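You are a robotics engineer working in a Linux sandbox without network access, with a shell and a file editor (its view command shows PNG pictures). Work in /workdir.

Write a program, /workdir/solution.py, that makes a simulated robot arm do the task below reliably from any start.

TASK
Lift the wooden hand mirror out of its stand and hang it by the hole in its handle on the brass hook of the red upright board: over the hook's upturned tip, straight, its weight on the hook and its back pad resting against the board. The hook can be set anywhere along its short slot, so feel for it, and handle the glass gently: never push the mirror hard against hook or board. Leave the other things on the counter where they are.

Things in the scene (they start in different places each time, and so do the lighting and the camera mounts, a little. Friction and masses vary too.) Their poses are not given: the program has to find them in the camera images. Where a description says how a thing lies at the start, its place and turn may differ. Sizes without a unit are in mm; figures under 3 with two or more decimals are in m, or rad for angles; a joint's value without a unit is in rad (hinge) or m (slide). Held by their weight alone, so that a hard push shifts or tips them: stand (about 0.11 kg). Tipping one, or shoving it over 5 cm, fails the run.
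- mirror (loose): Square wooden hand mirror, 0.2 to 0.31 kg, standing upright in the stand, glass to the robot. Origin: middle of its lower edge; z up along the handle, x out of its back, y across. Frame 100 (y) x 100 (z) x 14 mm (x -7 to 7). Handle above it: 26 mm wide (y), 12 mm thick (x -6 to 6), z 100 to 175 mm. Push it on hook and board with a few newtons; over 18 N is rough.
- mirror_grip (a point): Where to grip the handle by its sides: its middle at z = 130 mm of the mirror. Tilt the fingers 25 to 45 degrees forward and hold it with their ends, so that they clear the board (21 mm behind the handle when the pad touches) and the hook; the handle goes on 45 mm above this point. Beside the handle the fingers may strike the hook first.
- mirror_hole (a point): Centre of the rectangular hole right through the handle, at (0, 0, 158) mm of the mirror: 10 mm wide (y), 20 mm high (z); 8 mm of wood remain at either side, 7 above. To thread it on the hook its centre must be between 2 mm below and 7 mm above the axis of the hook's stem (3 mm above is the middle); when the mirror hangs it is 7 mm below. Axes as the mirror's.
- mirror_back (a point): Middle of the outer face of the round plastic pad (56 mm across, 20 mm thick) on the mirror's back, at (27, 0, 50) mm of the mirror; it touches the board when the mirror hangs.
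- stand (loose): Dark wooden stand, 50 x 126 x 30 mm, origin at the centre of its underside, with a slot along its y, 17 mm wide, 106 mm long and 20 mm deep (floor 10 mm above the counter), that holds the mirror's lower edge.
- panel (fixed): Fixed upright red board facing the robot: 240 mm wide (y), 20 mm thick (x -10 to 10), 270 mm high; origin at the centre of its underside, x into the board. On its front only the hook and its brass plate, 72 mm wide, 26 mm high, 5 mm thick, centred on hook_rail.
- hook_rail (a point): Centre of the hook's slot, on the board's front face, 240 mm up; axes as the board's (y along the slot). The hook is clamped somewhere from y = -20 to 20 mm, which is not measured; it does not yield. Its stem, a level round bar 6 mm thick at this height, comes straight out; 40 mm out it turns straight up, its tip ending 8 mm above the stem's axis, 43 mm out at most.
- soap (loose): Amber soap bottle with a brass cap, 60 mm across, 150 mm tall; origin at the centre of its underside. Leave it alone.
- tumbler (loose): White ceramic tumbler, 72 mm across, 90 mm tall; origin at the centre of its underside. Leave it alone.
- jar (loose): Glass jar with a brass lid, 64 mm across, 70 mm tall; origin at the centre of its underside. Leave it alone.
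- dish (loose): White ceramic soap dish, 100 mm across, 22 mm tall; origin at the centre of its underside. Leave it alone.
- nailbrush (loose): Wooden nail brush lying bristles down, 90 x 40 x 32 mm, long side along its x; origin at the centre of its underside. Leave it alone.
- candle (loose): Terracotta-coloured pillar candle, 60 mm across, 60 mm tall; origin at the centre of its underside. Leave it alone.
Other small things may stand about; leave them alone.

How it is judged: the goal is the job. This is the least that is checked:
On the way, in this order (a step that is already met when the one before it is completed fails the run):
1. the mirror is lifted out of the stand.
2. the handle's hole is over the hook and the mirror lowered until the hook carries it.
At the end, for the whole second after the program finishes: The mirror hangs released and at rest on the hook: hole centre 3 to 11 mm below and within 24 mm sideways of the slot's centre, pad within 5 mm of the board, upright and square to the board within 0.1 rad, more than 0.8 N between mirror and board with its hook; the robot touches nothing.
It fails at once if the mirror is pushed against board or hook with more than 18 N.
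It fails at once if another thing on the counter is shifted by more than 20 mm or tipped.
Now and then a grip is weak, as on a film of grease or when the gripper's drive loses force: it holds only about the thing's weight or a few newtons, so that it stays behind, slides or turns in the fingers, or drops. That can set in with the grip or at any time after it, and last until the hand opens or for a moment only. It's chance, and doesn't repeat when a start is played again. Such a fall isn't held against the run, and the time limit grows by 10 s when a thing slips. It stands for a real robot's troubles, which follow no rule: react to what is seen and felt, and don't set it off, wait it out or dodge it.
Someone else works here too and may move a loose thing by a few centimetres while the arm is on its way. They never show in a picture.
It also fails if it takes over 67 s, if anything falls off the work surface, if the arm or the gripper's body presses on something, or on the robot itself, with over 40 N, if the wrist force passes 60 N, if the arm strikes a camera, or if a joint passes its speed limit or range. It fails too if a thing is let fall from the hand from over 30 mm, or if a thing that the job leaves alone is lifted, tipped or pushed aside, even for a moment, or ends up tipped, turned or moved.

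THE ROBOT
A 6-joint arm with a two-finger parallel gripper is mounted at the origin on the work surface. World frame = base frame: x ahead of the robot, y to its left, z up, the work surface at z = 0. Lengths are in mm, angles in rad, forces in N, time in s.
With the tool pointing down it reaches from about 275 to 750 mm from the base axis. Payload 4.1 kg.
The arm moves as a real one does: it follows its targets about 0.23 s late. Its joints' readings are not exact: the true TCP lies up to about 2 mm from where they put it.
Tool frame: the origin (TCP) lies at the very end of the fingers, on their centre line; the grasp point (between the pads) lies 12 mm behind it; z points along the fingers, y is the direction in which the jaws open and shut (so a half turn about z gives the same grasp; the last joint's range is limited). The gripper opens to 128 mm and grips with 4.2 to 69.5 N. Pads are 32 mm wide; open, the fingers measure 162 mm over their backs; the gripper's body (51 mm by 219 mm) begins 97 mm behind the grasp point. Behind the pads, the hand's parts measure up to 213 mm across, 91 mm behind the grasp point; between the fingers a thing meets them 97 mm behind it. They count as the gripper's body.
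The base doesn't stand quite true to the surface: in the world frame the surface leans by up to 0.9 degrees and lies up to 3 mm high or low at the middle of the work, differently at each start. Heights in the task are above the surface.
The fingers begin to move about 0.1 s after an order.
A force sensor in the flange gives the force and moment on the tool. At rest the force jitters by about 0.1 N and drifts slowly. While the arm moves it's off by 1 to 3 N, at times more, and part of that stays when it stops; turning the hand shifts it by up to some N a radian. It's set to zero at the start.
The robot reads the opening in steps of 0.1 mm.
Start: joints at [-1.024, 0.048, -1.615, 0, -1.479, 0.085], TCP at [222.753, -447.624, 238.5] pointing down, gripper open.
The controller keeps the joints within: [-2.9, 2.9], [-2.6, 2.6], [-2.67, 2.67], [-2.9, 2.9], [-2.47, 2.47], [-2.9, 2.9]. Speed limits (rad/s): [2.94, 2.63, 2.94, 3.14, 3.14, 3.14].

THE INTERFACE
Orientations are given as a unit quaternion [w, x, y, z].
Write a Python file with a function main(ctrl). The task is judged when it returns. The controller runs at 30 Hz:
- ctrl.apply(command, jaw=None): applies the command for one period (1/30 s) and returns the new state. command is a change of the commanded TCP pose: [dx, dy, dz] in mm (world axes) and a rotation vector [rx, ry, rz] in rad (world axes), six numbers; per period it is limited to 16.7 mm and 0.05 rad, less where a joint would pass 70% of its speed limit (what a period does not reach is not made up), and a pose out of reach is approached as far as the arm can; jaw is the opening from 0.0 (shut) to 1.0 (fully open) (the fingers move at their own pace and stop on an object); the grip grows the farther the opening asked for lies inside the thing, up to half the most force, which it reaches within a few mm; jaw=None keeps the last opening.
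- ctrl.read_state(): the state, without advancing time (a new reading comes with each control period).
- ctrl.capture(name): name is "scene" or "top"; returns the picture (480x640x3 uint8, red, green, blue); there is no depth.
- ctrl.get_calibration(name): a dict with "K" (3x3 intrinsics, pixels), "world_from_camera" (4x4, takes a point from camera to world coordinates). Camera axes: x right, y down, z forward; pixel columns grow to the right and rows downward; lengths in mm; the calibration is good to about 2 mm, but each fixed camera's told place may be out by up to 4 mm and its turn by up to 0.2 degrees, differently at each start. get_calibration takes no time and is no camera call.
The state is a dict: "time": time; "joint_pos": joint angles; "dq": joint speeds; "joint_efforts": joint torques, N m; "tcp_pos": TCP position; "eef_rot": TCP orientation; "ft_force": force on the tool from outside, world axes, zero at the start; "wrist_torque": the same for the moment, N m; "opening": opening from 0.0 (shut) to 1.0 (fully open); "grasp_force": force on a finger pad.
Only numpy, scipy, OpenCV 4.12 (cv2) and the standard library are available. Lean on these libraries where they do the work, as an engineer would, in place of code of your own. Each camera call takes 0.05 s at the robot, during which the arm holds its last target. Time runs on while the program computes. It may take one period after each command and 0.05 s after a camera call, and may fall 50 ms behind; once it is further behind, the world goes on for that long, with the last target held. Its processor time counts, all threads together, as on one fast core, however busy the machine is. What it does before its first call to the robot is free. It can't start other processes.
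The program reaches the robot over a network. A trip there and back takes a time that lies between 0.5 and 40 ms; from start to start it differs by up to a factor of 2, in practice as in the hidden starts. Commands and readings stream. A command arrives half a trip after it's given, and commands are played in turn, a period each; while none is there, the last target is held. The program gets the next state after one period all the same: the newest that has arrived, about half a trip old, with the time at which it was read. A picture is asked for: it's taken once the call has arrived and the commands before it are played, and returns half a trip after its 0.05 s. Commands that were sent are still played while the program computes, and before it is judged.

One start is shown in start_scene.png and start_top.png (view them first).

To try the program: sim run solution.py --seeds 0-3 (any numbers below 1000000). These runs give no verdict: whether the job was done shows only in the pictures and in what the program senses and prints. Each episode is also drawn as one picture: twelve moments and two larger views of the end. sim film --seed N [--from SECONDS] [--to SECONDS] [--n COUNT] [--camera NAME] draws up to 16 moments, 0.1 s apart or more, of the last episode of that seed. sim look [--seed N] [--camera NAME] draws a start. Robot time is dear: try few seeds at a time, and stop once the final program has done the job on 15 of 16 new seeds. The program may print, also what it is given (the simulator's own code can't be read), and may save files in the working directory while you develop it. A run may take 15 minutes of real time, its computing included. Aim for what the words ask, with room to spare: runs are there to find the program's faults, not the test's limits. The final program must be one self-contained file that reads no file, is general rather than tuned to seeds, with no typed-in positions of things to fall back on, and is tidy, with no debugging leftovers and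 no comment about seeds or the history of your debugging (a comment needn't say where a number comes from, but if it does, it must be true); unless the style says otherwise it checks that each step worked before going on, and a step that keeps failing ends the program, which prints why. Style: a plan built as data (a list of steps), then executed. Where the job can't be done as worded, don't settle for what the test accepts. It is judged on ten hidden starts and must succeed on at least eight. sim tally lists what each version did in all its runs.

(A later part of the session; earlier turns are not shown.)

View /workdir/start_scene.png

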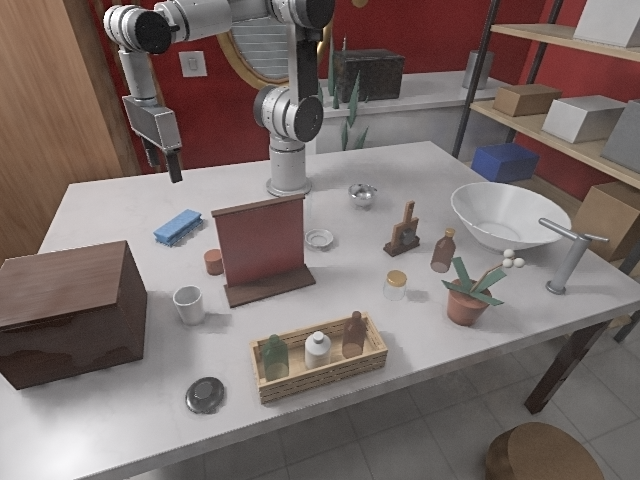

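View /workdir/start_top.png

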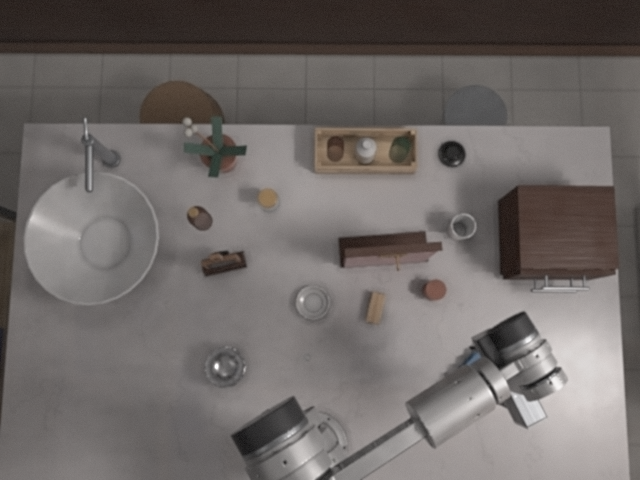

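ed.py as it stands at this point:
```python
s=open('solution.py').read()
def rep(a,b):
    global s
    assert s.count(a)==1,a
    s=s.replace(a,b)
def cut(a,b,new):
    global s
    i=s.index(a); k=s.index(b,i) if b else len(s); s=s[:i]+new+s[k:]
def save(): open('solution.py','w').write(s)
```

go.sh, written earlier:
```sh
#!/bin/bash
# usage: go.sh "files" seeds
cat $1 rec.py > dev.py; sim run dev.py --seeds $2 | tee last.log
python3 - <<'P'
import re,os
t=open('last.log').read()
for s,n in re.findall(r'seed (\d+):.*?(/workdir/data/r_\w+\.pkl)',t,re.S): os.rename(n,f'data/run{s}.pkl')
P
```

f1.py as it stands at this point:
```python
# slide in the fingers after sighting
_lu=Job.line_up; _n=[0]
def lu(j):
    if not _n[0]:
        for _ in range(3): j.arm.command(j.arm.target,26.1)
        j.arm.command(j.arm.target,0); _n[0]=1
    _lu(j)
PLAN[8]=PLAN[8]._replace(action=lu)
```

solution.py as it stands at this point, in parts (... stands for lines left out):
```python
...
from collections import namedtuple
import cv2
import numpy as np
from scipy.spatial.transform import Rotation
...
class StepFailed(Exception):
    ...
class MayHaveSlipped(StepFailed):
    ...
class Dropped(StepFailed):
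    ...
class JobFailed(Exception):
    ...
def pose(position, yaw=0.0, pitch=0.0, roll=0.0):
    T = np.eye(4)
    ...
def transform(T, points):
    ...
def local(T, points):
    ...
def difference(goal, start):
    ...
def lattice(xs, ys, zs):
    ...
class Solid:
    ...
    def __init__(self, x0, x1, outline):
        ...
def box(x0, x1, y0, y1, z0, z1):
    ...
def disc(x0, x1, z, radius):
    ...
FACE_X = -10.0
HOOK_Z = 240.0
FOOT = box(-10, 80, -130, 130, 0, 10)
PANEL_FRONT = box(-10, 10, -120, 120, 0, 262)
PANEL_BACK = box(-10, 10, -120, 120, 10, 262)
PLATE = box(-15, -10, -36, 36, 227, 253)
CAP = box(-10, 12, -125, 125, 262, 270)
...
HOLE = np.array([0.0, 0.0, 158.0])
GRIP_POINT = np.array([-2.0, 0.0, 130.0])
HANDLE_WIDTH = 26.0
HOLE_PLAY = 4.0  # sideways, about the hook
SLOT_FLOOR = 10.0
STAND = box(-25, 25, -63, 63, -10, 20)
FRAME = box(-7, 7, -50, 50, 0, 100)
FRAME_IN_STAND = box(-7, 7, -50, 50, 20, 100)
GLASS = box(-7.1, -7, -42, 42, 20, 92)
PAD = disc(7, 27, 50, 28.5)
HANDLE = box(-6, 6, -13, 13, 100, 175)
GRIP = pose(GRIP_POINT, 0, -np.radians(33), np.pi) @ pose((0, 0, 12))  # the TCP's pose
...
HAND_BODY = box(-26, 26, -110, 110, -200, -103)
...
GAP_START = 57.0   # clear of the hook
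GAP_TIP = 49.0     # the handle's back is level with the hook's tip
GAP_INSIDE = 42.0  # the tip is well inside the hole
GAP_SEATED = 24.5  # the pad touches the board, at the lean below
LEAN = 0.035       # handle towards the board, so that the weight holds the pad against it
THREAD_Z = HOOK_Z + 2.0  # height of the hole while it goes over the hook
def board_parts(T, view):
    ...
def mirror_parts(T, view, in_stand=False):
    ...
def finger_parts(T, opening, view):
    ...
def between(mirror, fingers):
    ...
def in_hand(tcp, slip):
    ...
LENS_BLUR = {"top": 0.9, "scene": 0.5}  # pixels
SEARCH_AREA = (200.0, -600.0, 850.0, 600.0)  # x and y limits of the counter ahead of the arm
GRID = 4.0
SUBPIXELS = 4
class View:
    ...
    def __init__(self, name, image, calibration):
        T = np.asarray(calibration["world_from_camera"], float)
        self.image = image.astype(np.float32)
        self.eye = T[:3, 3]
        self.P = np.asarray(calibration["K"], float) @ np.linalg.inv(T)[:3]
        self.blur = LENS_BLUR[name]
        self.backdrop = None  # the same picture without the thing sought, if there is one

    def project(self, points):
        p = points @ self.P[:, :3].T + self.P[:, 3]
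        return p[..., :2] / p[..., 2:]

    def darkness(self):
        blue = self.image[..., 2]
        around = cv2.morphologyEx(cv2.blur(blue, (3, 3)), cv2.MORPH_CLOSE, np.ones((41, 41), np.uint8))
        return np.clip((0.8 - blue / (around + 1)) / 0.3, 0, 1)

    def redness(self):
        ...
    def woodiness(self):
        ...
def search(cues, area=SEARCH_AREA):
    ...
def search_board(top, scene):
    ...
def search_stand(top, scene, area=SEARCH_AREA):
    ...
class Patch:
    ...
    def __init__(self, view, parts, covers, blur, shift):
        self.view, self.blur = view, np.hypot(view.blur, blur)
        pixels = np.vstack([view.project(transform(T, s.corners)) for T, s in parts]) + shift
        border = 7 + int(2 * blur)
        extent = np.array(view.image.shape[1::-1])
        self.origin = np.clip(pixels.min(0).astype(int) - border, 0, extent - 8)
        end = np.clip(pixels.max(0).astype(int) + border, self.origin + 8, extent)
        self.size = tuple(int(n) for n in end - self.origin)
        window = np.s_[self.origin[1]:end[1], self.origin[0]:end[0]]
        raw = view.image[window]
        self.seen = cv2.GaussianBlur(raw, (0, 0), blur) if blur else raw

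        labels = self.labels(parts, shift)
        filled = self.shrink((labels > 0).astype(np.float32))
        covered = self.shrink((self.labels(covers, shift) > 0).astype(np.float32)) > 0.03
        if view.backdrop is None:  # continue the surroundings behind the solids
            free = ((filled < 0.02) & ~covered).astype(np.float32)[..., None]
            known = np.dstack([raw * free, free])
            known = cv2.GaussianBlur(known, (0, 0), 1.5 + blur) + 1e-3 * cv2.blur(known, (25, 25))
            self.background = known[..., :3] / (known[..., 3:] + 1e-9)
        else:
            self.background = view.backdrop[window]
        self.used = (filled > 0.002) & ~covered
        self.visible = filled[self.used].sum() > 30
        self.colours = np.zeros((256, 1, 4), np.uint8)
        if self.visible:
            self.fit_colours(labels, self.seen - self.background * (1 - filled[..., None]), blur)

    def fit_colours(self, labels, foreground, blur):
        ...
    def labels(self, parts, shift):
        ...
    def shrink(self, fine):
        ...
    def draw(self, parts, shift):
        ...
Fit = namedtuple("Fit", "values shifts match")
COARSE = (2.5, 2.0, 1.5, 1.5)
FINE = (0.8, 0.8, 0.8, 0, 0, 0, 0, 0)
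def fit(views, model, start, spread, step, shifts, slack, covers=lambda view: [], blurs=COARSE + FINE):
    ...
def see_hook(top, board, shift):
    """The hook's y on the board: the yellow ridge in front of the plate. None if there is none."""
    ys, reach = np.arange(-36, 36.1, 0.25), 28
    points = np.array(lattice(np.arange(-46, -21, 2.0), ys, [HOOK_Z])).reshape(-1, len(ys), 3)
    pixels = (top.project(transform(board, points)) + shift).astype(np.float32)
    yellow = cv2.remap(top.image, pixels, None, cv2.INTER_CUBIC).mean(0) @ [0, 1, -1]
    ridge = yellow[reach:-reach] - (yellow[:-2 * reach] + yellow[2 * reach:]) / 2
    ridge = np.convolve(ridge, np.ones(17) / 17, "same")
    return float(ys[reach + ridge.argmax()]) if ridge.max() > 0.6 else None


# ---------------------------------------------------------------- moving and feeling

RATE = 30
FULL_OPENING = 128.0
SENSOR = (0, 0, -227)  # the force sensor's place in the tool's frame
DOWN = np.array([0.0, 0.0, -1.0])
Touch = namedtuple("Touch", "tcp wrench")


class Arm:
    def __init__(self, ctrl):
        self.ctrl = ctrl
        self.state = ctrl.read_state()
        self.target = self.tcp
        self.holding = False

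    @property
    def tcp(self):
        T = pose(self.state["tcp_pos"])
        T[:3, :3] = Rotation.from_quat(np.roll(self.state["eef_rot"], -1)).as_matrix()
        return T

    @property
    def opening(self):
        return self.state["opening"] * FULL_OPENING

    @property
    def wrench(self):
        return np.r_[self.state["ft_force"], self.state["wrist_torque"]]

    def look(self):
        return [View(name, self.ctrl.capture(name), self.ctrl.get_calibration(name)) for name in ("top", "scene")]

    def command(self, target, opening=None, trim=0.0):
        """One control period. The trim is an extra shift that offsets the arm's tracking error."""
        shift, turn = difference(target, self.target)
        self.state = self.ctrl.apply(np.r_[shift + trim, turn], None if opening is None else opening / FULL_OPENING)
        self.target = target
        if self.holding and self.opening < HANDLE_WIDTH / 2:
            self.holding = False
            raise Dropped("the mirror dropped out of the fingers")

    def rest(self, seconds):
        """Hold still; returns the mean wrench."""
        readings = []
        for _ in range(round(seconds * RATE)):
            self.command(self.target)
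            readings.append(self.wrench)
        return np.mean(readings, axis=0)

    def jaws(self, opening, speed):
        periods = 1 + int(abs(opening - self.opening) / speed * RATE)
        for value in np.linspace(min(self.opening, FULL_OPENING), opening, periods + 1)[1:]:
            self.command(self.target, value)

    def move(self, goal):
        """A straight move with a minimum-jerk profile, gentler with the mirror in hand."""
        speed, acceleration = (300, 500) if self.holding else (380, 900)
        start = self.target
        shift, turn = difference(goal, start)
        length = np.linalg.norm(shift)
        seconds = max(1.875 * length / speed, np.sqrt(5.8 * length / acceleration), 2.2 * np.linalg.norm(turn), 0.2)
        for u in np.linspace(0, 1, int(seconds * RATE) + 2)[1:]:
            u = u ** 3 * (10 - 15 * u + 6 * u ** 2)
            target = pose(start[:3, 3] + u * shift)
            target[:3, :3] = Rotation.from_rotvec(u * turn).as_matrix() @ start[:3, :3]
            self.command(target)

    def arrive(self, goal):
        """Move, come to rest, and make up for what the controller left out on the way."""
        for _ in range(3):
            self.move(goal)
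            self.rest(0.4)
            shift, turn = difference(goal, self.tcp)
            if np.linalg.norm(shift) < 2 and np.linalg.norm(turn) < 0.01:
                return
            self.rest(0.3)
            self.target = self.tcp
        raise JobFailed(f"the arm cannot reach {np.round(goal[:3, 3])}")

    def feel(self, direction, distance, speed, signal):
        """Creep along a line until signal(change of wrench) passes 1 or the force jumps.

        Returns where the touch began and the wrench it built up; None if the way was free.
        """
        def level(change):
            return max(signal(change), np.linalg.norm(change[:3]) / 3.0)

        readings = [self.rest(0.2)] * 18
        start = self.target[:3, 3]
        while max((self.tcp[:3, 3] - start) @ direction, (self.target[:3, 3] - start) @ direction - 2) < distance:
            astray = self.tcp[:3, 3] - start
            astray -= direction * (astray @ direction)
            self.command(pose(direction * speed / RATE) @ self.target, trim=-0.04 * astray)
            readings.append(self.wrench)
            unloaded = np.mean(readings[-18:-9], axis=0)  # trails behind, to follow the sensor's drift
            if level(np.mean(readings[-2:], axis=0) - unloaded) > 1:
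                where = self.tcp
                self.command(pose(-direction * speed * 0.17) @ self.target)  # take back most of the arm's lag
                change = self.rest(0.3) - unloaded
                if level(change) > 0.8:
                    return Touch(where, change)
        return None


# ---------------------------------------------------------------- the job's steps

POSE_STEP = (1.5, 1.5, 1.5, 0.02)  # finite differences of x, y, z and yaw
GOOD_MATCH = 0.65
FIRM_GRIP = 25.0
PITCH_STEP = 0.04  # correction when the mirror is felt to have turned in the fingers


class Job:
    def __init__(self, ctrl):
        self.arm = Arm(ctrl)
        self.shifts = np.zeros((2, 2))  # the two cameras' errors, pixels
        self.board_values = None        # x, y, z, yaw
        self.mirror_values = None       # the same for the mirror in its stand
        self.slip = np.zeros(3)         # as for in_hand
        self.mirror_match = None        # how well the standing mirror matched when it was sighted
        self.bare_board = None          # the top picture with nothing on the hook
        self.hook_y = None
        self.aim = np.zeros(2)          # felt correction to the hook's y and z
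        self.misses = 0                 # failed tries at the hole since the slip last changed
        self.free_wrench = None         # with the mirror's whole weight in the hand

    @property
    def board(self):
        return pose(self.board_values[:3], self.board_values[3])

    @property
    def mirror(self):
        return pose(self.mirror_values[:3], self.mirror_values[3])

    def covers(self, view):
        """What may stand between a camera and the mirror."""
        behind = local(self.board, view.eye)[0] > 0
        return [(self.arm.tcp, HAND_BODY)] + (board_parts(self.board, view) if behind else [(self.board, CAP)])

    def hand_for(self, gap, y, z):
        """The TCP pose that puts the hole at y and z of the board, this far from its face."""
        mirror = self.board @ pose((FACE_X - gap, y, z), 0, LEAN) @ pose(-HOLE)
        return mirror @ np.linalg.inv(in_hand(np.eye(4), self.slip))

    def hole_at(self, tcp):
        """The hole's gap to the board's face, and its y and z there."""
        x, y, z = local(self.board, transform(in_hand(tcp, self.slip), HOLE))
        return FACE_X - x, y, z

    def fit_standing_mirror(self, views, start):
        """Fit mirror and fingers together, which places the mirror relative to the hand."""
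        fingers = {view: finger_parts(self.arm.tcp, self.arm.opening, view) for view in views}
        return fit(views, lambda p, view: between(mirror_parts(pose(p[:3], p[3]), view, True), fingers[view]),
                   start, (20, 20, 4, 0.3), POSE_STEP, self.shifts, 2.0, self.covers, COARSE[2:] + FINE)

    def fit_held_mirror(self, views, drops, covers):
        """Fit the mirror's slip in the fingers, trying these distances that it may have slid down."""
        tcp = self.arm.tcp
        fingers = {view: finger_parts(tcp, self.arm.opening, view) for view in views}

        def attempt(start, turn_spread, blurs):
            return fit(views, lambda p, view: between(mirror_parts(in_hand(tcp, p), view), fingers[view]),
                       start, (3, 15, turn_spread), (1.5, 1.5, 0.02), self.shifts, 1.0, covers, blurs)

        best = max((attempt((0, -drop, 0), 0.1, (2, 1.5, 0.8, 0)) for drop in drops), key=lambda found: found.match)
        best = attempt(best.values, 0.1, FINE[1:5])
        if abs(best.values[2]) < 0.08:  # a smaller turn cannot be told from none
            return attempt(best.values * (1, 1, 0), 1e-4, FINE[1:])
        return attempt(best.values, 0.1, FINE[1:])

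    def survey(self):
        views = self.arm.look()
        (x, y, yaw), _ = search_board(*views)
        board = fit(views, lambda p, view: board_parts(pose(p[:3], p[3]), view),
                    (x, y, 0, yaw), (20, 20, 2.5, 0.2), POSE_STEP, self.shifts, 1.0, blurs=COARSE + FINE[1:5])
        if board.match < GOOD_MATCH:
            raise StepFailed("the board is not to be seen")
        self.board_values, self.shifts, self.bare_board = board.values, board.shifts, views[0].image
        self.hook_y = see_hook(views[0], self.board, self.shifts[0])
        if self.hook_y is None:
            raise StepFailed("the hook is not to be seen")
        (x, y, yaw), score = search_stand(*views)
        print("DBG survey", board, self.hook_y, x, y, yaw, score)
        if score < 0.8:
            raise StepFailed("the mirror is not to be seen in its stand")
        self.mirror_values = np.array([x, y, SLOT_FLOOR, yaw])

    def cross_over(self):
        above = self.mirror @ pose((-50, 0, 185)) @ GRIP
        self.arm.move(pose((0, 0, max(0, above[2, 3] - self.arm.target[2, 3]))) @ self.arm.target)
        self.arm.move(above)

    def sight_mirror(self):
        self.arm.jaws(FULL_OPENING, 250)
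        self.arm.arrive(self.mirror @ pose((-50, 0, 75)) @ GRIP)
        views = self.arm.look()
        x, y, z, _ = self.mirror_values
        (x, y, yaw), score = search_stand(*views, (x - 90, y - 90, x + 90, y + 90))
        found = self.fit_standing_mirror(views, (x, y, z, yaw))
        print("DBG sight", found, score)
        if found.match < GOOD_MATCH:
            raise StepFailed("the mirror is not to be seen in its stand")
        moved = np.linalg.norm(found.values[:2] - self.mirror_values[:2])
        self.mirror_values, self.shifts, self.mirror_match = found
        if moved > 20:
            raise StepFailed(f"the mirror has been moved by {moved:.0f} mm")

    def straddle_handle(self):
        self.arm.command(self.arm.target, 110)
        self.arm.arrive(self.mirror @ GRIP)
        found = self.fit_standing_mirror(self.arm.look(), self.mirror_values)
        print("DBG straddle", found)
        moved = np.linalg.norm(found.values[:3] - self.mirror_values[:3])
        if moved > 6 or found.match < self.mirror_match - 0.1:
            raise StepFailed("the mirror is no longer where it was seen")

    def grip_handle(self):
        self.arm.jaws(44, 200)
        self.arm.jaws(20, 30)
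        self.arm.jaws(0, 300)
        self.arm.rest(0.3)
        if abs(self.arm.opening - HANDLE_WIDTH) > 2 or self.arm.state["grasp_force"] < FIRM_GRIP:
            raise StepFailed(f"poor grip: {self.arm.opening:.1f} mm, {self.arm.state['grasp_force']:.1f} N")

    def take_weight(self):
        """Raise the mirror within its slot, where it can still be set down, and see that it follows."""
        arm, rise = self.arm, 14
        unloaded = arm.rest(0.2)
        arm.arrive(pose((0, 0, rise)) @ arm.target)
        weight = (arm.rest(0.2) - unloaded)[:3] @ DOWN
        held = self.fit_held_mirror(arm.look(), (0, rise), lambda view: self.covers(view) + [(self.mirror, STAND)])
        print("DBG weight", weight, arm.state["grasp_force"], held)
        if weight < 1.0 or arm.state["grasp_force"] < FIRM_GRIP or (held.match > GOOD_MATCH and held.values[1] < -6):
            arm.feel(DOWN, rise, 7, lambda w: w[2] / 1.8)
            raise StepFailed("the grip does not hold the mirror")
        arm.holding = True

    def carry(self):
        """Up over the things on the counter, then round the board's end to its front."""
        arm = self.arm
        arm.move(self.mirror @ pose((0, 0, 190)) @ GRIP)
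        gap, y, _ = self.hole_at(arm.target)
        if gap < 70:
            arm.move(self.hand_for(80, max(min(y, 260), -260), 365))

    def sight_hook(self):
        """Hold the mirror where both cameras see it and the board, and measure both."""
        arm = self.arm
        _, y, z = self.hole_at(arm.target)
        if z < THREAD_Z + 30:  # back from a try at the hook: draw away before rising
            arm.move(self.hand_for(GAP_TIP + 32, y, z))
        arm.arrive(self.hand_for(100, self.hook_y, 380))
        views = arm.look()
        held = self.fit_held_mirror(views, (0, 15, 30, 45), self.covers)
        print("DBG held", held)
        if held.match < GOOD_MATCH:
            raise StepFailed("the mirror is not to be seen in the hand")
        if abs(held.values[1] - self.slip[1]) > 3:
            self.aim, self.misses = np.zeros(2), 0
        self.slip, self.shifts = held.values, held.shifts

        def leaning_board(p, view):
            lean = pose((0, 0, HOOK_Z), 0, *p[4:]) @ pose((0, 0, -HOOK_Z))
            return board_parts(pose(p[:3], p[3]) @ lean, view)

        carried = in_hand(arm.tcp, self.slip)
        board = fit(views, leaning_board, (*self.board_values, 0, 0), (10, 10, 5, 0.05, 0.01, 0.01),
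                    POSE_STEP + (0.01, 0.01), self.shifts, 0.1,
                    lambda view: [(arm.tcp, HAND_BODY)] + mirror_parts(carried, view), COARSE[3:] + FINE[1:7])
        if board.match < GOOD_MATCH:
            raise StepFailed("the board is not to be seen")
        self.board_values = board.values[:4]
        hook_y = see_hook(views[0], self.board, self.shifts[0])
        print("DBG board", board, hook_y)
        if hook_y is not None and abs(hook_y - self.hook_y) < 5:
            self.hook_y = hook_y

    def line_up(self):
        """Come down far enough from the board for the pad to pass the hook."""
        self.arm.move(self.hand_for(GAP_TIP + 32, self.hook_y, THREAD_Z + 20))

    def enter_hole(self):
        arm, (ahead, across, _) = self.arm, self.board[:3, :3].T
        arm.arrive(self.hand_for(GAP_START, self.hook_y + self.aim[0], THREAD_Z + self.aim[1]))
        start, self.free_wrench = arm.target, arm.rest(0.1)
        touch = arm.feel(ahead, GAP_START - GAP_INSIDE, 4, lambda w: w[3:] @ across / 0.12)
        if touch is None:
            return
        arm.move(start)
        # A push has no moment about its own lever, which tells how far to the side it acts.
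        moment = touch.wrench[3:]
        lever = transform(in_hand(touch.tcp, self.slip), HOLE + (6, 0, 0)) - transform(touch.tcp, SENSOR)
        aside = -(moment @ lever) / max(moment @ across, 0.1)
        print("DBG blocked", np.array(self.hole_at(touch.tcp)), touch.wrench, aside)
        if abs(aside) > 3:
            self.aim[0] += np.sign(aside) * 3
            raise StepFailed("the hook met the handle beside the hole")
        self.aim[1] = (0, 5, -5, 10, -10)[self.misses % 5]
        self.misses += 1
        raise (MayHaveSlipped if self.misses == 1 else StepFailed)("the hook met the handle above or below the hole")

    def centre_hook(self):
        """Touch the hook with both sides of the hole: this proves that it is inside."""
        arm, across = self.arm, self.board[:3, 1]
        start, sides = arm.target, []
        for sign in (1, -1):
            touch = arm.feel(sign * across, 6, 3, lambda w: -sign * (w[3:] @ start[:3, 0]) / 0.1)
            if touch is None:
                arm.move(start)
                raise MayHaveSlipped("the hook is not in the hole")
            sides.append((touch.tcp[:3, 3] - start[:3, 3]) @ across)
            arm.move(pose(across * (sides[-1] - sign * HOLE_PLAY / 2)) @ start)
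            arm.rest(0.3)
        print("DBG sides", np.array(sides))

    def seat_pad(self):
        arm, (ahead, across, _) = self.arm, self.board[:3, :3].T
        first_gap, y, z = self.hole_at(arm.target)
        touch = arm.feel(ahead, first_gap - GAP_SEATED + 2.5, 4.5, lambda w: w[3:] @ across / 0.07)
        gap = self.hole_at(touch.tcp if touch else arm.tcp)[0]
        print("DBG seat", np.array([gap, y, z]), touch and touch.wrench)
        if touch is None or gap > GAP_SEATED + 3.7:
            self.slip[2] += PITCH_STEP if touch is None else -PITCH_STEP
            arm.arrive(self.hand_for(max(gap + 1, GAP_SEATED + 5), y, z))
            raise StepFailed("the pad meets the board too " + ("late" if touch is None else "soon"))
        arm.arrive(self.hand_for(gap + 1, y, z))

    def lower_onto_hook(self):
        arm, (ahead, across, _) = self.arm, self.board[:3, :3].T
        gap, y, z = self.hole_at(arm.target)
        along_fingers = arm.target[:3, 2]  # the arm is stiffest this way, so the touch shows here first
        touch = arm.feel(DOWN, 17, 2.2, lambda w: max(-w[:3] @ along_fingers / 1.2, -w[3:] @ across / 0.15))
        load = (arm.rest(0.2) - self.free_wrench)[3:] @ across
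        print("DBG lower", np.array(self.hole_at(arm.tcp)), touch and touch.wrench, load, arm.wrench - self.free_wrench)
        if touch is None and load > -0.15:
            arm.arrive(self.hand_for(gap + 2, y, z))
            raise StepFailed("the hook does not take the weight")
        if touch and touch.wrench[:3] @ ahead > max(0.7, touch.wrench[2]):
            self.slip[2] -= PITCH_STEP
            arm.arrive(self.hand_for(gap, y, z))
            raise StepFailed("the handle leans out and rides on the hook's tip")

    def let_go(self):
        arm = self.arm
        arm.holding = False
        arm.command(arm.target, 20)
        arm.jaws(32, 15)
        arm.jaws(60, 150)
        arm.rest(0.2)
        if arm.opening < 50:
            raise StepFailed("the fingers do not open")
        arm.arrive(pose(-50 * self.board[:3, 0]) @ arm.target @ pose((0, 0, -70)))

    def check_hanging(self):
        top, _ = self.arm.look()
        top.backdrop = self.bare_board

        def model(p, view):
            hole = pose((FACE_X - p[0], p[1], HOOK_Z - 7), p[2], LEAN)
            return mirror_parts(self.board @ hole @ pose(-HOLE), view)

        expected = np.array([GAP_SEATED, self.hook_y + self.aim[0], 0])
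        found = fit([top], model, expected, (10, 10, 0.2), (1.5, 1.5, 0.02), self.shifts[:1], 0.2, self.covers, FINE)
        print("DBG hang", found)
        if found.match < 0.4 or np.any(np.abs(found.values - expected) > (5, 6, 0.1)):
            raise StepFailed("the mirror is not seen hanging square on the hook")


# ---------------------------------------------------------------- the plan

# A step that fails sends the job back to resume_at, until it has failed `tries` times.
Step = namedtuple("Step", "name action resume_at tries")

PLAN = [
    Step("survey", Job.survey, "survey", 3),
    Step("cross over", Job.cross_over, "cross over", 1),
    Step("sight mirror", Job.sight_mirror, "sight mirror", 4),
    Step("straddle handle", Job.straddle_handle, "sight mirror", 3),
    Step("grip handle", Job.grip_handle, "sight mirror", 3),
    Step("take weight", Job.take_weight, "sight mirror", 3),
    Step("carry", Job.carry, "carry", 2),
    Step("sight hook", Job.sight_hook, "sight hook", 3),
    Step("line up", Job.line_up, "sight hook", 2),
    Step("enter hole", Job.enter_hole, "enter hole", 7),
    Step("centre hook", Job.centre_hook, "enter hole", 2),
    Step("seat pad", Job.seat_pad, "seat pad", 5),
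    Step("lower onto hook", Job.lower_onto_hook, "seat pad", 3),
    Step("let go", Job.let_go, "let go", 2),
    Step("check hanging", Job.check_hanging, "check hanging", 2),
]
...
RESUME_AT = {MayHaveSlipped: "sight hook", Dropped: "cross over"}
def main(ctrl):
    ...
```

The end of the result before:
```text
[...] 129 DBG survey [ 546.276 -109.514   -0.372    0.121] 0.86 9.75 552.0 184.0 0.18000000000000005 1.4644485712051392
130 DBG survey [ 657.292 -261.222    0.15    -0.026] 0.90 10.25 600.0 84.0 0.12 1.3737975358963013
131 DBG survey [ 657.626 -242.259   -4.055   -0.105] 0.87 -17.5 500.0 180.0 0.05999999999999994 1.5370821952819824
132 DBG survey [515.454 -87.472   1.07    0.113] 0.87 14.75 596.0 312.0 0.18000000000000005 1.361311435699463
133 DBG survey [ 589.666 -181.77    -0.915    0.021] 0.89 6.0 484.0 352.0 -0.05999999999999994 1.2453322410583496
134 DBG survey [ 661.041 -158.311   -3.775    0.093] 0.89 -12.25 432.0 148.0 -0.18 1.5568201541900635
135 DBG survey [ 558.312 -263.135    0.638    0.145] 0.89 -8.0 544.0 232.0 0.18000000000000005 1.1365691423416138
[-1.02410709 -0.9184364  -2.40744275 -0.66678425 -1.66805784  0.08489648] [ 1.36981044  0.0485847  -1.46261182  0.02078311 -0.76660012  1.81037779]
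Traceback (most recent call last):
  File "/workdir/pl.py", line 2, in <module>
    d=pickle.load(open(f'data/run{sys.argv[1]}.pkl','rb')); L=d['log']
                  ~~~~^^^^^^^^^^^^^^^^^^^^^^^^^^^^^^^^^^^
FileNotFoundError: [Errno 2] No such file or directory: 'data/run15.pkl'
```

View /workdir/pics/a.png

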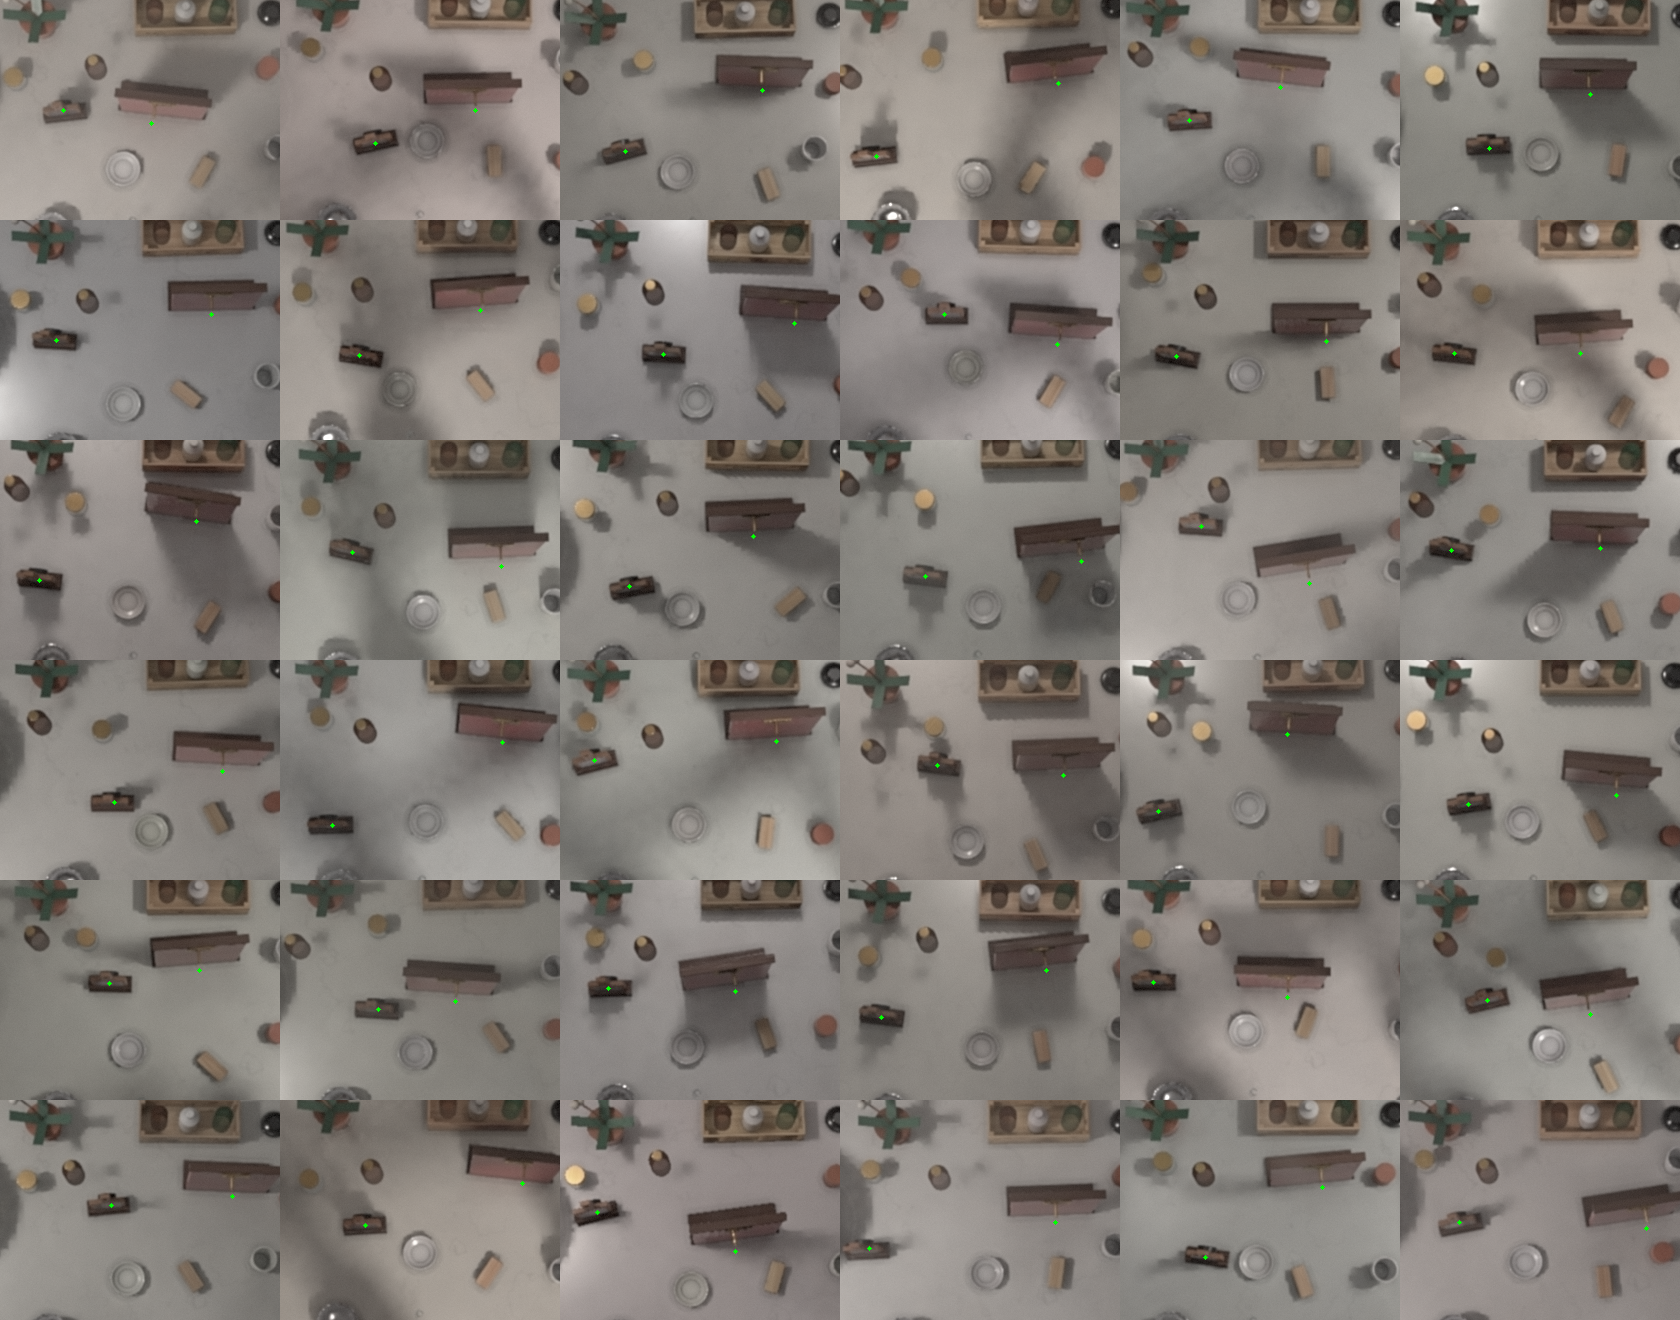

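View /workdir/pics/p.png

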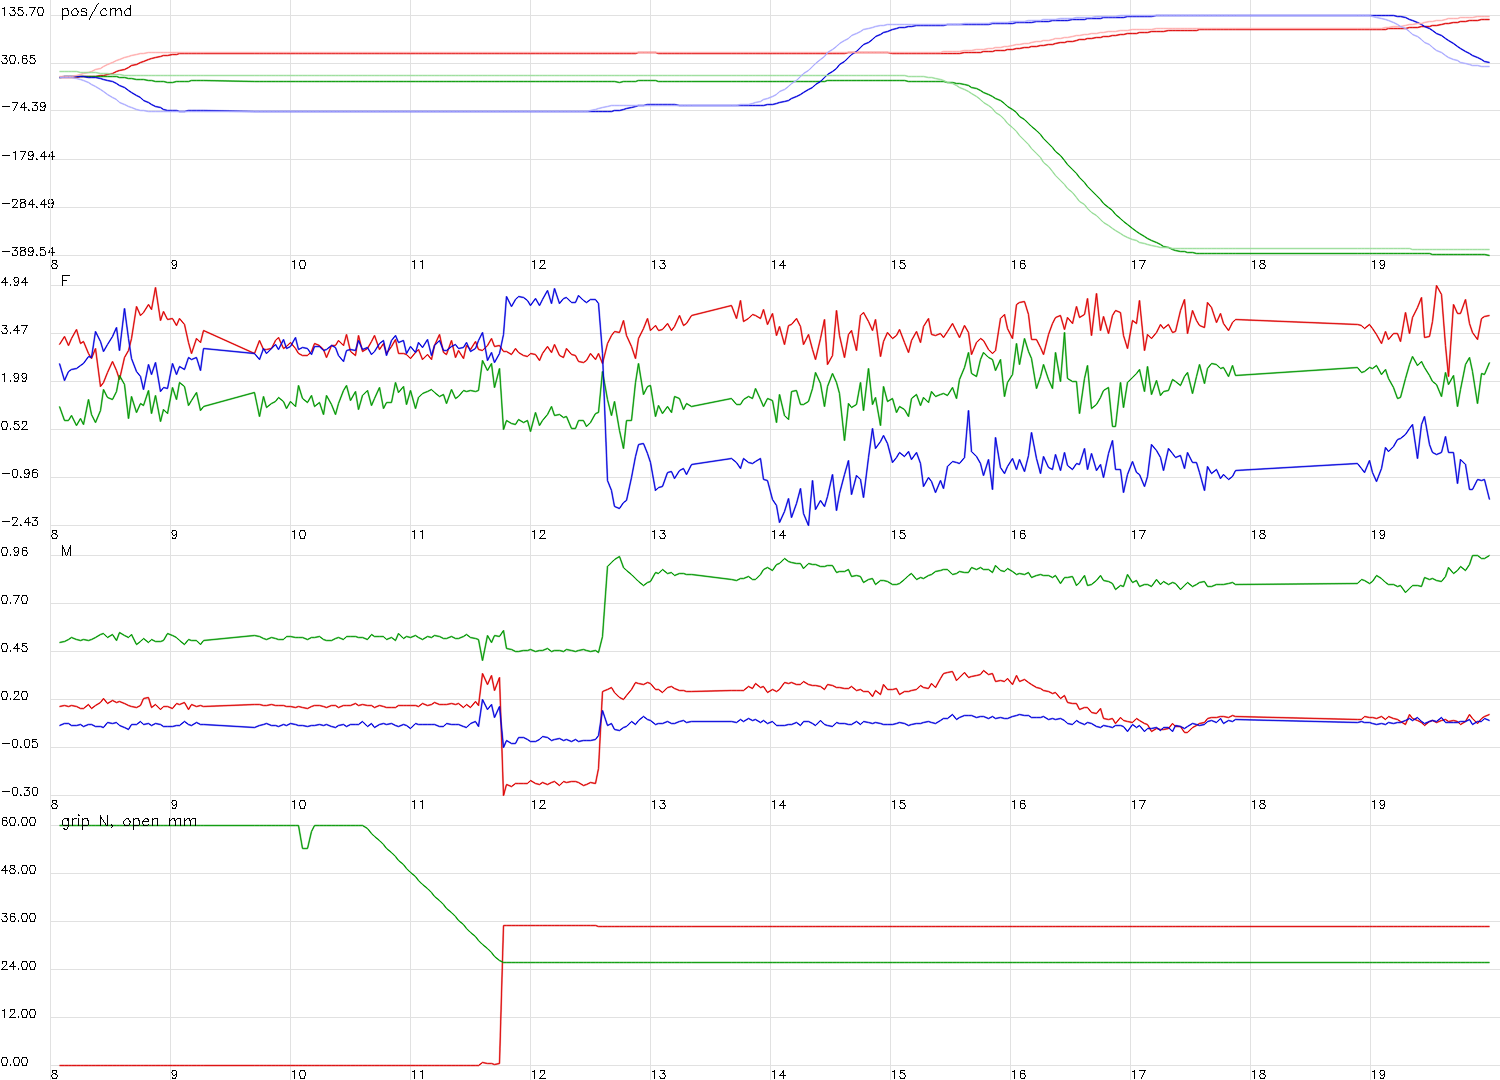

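```bash
cd /workdir; python3 - <<'E'
from ed import *
rep('''        self.backdrop = None  # the same picture without the thing sought, if there is one
''','')
rep('''        window = np.s_[self.origin[1]:end[1], self.origin[0]:end[0]]
        raw = view.image[window]
''','''        raw = view.image[self.origin[1]:end[1], self.origin[0]:end[0]]
''')
cut("        if view.backdrop is None","        self.used =",'''        free = ((filled < 0.02) & ~covered).astype(np.float32)[..., None]
        known = np.dstack([raw * free, free])
        known = cv2.GaussianBlur(known, (0, 0), 1.5 + blur) + 1e-3 * cv2.blur(known, (25, 25))
        self.background = known[..., :3] / (known[..., 3:] + 1e-9)  # the surroundings, continued inwards
''')
rep("board.shifts, views[0].image","board.shifts, views[0]")
rep("the top picture with nothing","the top view with nothing")
rep('''    def darkness(self):''','''    def sample(self, points, shift):
        """The colours at a two-dimensional array of world points."""
        return cv2.remap(self.image, (self.project(points) + shift).astype(np.float32), None, cv2.INTER_CUBIC)

    def darkness(self):''')
cut("    pixels = (top.project(transform(board","    ridge = yellow","    yellow = top.sample(transform(board, points), shift).mean(0) @ [0, 1, -1]\n")
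cut("    def check_hanging","# ---------------------------------------------------------------- the plan",'''    def check_hanging(self):
        """Wood must have appeared where both shoulders of the frame are when it hangs square."""
        top, _ = self.arm.look()
        shoulders = transform(self.hung, [lattice((-4, 0, 4), side * np.arange(34, 47, 3), [100]) for side in (1, -1)])
        now, before = (view.sample(shoulders, self.shifts[0]).mean(1) for view in (top, self.bare_board))
        browning = np.log(now / before) @ [0, 1, -1]
        print("DBG hang", browning)
        if browning.min() < 0.04:
            raise StepFailed("the mirror is not seen hanging on the hook")


''')
rep('''        arm.holding = False
        arm.command(arm.target, 20)''','''        arm.holding, self.hung = False, in_hand(arm.tcp, self.slip)
        arm.command(arm.target, 20)''')
rep('''        self.free_wrench = None         # with the mirror's whole weight in the hand
''','''        self.start_gap = GAP_START      # where the next try at the hole begins
        self.empty_wrench = None        # with the open fingers round the handle
        self.free_wrench = None         # with the mirror's whole weight in the hand
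        self.hung = None                # the mirror's pose when it was let go
''')
# jaws
rep('''        self.holding = False

    @property''','''        self.asked_opening = FULL_OPENING
        self.holding = False

    @property''')
rep('''        self.state = self.ctrl.apply(np.r_[shift + trim, turn], None if opening is None else opening / FULL_OPENING)
''','''        if opening is not None:
            self.asked_opening = opening
        self.state = self.ctrl.apply(np.r_[shift + trim, turn], self.asked_opening / FULL_OPENING)
''')
cut("    def jaws(","    def arrive(",'''    def jaws(self, opening, speed):
        periods = 1 + int(abs(opening - self.asked_opening) / speed * RATE)
        for value in np.linspace(self.asked_opening, opening, periods + 1)[1:]:
            self.command(self.target, value)

    def move(self, goal, round_base=False):
        """A minimum-jerk move, straight or in an arc round the base; gentler with the mirror in hand."""
        speed, acceleration = (300, 500) if self.holding else (470, 900)
        start = self.target
        shift, turn = difference(goal, start)
        here, there = complex(*start[:2, 3]), complex(*goal[:2, 3])

        def position(u):
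            point = start[:3, 3] + u * shift
            if round_base:
                on_arc = here * (there / here) ** u
                point[:2] = on_arc.real, on_arc.imag
            return point

        length = np.linalg.norm(position(0.55) - position(0.45)) * 10
        seconds = max(1.875 * length / speed, np.sqrt(5.8 * length / acceleration), 2.2 * np.linalg.norm(turn), 0.2)
        for u in np.linspace(0, 1, int(seconds * RATE) + 2)[1:]:
            u = u ** 3 * (10 - 15 * u + 6 * u ** 2)
            target = pose(position(u))
            target[:3, :3] = Rotation.from_rotvec(u * turn).as_matrix() @ start[:3, :3]
            self.command(target)

''')
rep("pose((-50, 0, 185))","pose((-50, 0, 200))")
rep("self.arm.move(above)","self.arm.move(above, round_base=True)")
rep("self.arm.command(self.arm.target, 110)","self.arm.jaws(110, 200)")
rep('''        self.arm.jaws(44, 200)
''','''        self.empty_wrench = self.arm.rest(0.1)
        self.arm.jaws(44, 200)
''')
rep("        unloaded = arm.rest(0.2)\n        arm.arrive","        arm.arrive")
rep("        weight = (arm.rest(0.2) - unloaded)[:3] @ DOWN\n","""        lever = -transform(GRIP, SENSOR)[0] / 1000
        weight = (arm.rest(0.2) - self.empty_wrench)[3:] @ self.mirror[:3, 1] / lever
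""")
rep('''        if weight < 1.0 or arm.state["grasp_force"] < FIRM_GRIP or (held.match > GOOD_MATCH and held.values[1] < -6):''','''        slid = held.match > GOOD_MATCH and held.values[1] < -8
        if slid or weight < 1.3 or arm.state["grasp_force"] < FIRM_GRIP:''')
rep('Job.grip_handle, "sight mirror", 3','Job.grip_handle, "straddle handle", 4')
rep('Job.take_weight, "sight mirror", 3','Job.take_weight, "straddle handle", 4')
rep('''        self.arm.move(self.hand_for(GAP_TIP + 32, self.hook_y, THREAD_Z + 20))
''','''        self.arm.move(self.hand_for(GAP_TIP + 32, self.hook_y, THREAD_Z + 20))
        self.start_gap = GAP_START
''')
cut("    def enter_hole","        self.aim[1] = (0, 5",'''    def enter_hole(self):
        """Creep onto the hook; if it meets wood, the moment tells which way the hole lies."""
        arm, (ahead, across, _) = self.arm, self.board[:3, :3].T
        y, z = self.hook_y + self.aim[0], THREAD_Z + self.aim[1]
        arm.arrive(self.hand_for(self.start_gap, y, z))
        self.free_wrench = arm.rest(0.1)
        tool_x = arm.target[:3, 0]
        touch = arm.feel(ahead, self.start_gap - GAP_INSIDE, 4,
                         lambda w: max(w[3:] @ across / 0.12, abs(w[3:] @ tool_x) / 0.3))
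        if touch is None:
            return
        self.start_gap = max(self.hole_at(touch.tcp)[0], GAP_TIP) + 4
        arm.move(self.hand_for(self.start_gap, y, z))
        moment = touch.wrench[3:]
        if abs(moment @ tool_x) > 0.1 + 0.2 * abs(moment @ across):
            # The round tip has caught the hole's edge and pushes the handle the way it should go.
            self.aim[0] += np.sign(moment @ tool_x) * 2.8
            print("DBG edge", np.array(self.hole_at(touch.tcp)), touch.wrench)
            raise StepFailed("the hook met the edge of the hole")
        # A push has no moment about its own lever, which tells how far to the side it acts.
        lever = transform(in_hand(touch.tcp, self.slip), HOLE + (6, 0, 0)) - transform(touch.tcp, SENSOR)
        aside = -(moment @ lever) / max(moment @ across, 0.4)
        print("DBG blocked", np.array(self.hole_at(touch.tcp)), touch.wrench, aside)
        if abs(aside) > 4 and abs(self.aim[0] + np.sign(aside) * 4) < 9:
            self.aim[0] += np.sign(aside) * 4
            raise StepFailed("the hook met the handle beside the hole")
''')
save()
E
sed -i 's/for _ in range(3): j.arm.command(j.arm.target,26.1)/j.arm.command(j.arm.target,25.3); j.arm.rest(.4)\n        for _ in range(3): j.arm.command(j.arm.target,26.5)/' f1.py
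./go.sh "solution.py f1.py" 14;./go.sh "solution.py f2.py" 15
```

```text
seed 14: ran (58.69 s, 3.71 s of it while the program computed)
  peaks (forces smoothed over 0.04 s; joint_speed as a share of its limit): {'wrist_N': 7.47, 'joint_speed': 0.38}
  printed:
    DBG survey [ 590.913 -258.476    0.095    0.107] [-0.095 -0.805 -0.426  0.229] 0.89 4.75 560.0 188.0 -0.12 1.4062292575836182
    DBG sight [568.644 184.474   8.895   0.001] [-1.179  2.148 -0.326 -0.85 ] 0.85 1.3924202919006348
    DBG straddle [568.78  184.658   8.183   0.001] [-1.047  2.051 -0.234 -1.112] 0.87
    DBG weight 3.0063813828993027 34.70432460308075 [ 0.445 -1.158 -0.   ] [-0.709  2.034 -0.431 -1.101] 0.88
    DBG held [ 1.027 -0.472  0.   ] [-1.346  1.592  0.327 -1.027] 0.82
    DBG board [ 596.057 -260.88     1.329    0.107   -0.006   -0.004] [-1.339  1.568  0.322 -1.034] 0.89 4.75
    'centre hook' failed: the hook is not in the hole; resuming at 'sight hook'.
    DBG held [  3.88  -50.527   0.   ] [-0.889  1.938  0.27  -1.073] 0.82
    DBG board [ 596.963 -260.394    2.585    0.107   -0.007   -0.003] [-0.898  1.917  0.254 -1.082] 0.89 5.5
    DBG sides [ 1.43  -2.698]
    DBG seat [ 23.766   4.802 242.   ] [-0.197  0.015  0.074 -0.026  0.135 -0.008]
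    DBG lower [ 24.629   4.703 229.787] [-0.843  0.207  2.538  0.086 -0.174  0.042] -0.18349973465063207 [-0.289  0.032  3.082  0.074 -0.185  0.032]
    DBG hang [0.066 0.077]
    The mirror hangs on the hook.
    /workdir/data/r_ae50d6.pkl
seed 14 drawn, picture: /workdir/pics/film_68_14.png
1 run
seed 15: ran (47.97 s, 2.18 s of it while the program computed)
  peaks (forces smoothed over 0.04 s; joint_speed as a share of its limit): {'wrist_N': 3.75, 'joint_speed': 0.42}
  printed:
    DBG survey [630.476   5.73   -3.045  -0.13 ] [-0.149 -0.359 -0.164  0.405] 0.89 1.25 460.0 120.0 0.0 1.3134828805923462
    DBG sight [465.253 117.424   8.034  -0.026] [-1.383  1.845 -0.138 -0.193] 0.82 1.265302300453186
    DBG straddle [465.337 117.336   7.949  -0.018] [-1.121  1.776 -0.253 -0.152] 0.81
    DBG weight 2.2158753786414196 34.680644273757935 [-0.917  0.476 -0.   ] [-1.383  1.845 -0.264 -0.064] 0.79
    DBG held [1.138 0.868 0.   ] [-1.531  1.719 -0.057 -0.3  ] 0.79
    DBG board [635.311   0.291  -1.089  -0.132  -0.001   0.013] [-1.536  1.683 -0.079 -0.319] 0.89 3.0
    weak 25.70000000000004 6.824723035097122
    DBG blocked [ 49.221  -0.986 241.917] [-3.159  0.93   0.539  0.097  0.391  0.06 ] 9.98452183281704
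    'enter hole' failed: the hook met the handle beside the hole; resuming at 'enter hole'.
    DBG sides [ 3.402 -0.779]
    DBG seat [ 24.841   4.221 242.   ] [-1.764  0.546  0.326  0.054  0.442  0.011]
    DBG lower [ 25.553   4.475 231.155] [-0.473 -0.455  3.215 -0.136 -0.346 -0.06 ] -0.4442792468787749 [ 0.074 -0.085  4.331 -0.143 -0.475 -0.07 ]
    DBG hang [0.037 0.039]
    'check hanging' failed: the mirror is not seen hanging on the hook; resuming at 'check hanging'.
    DBG hang [0.042 0.04 ]
    The mirror hangs on the hook.
    /workdir/data/r_fe5f25.pkl
seed 15 drawn, picture: /workdir/pics/film_69_15.png
1 run
```

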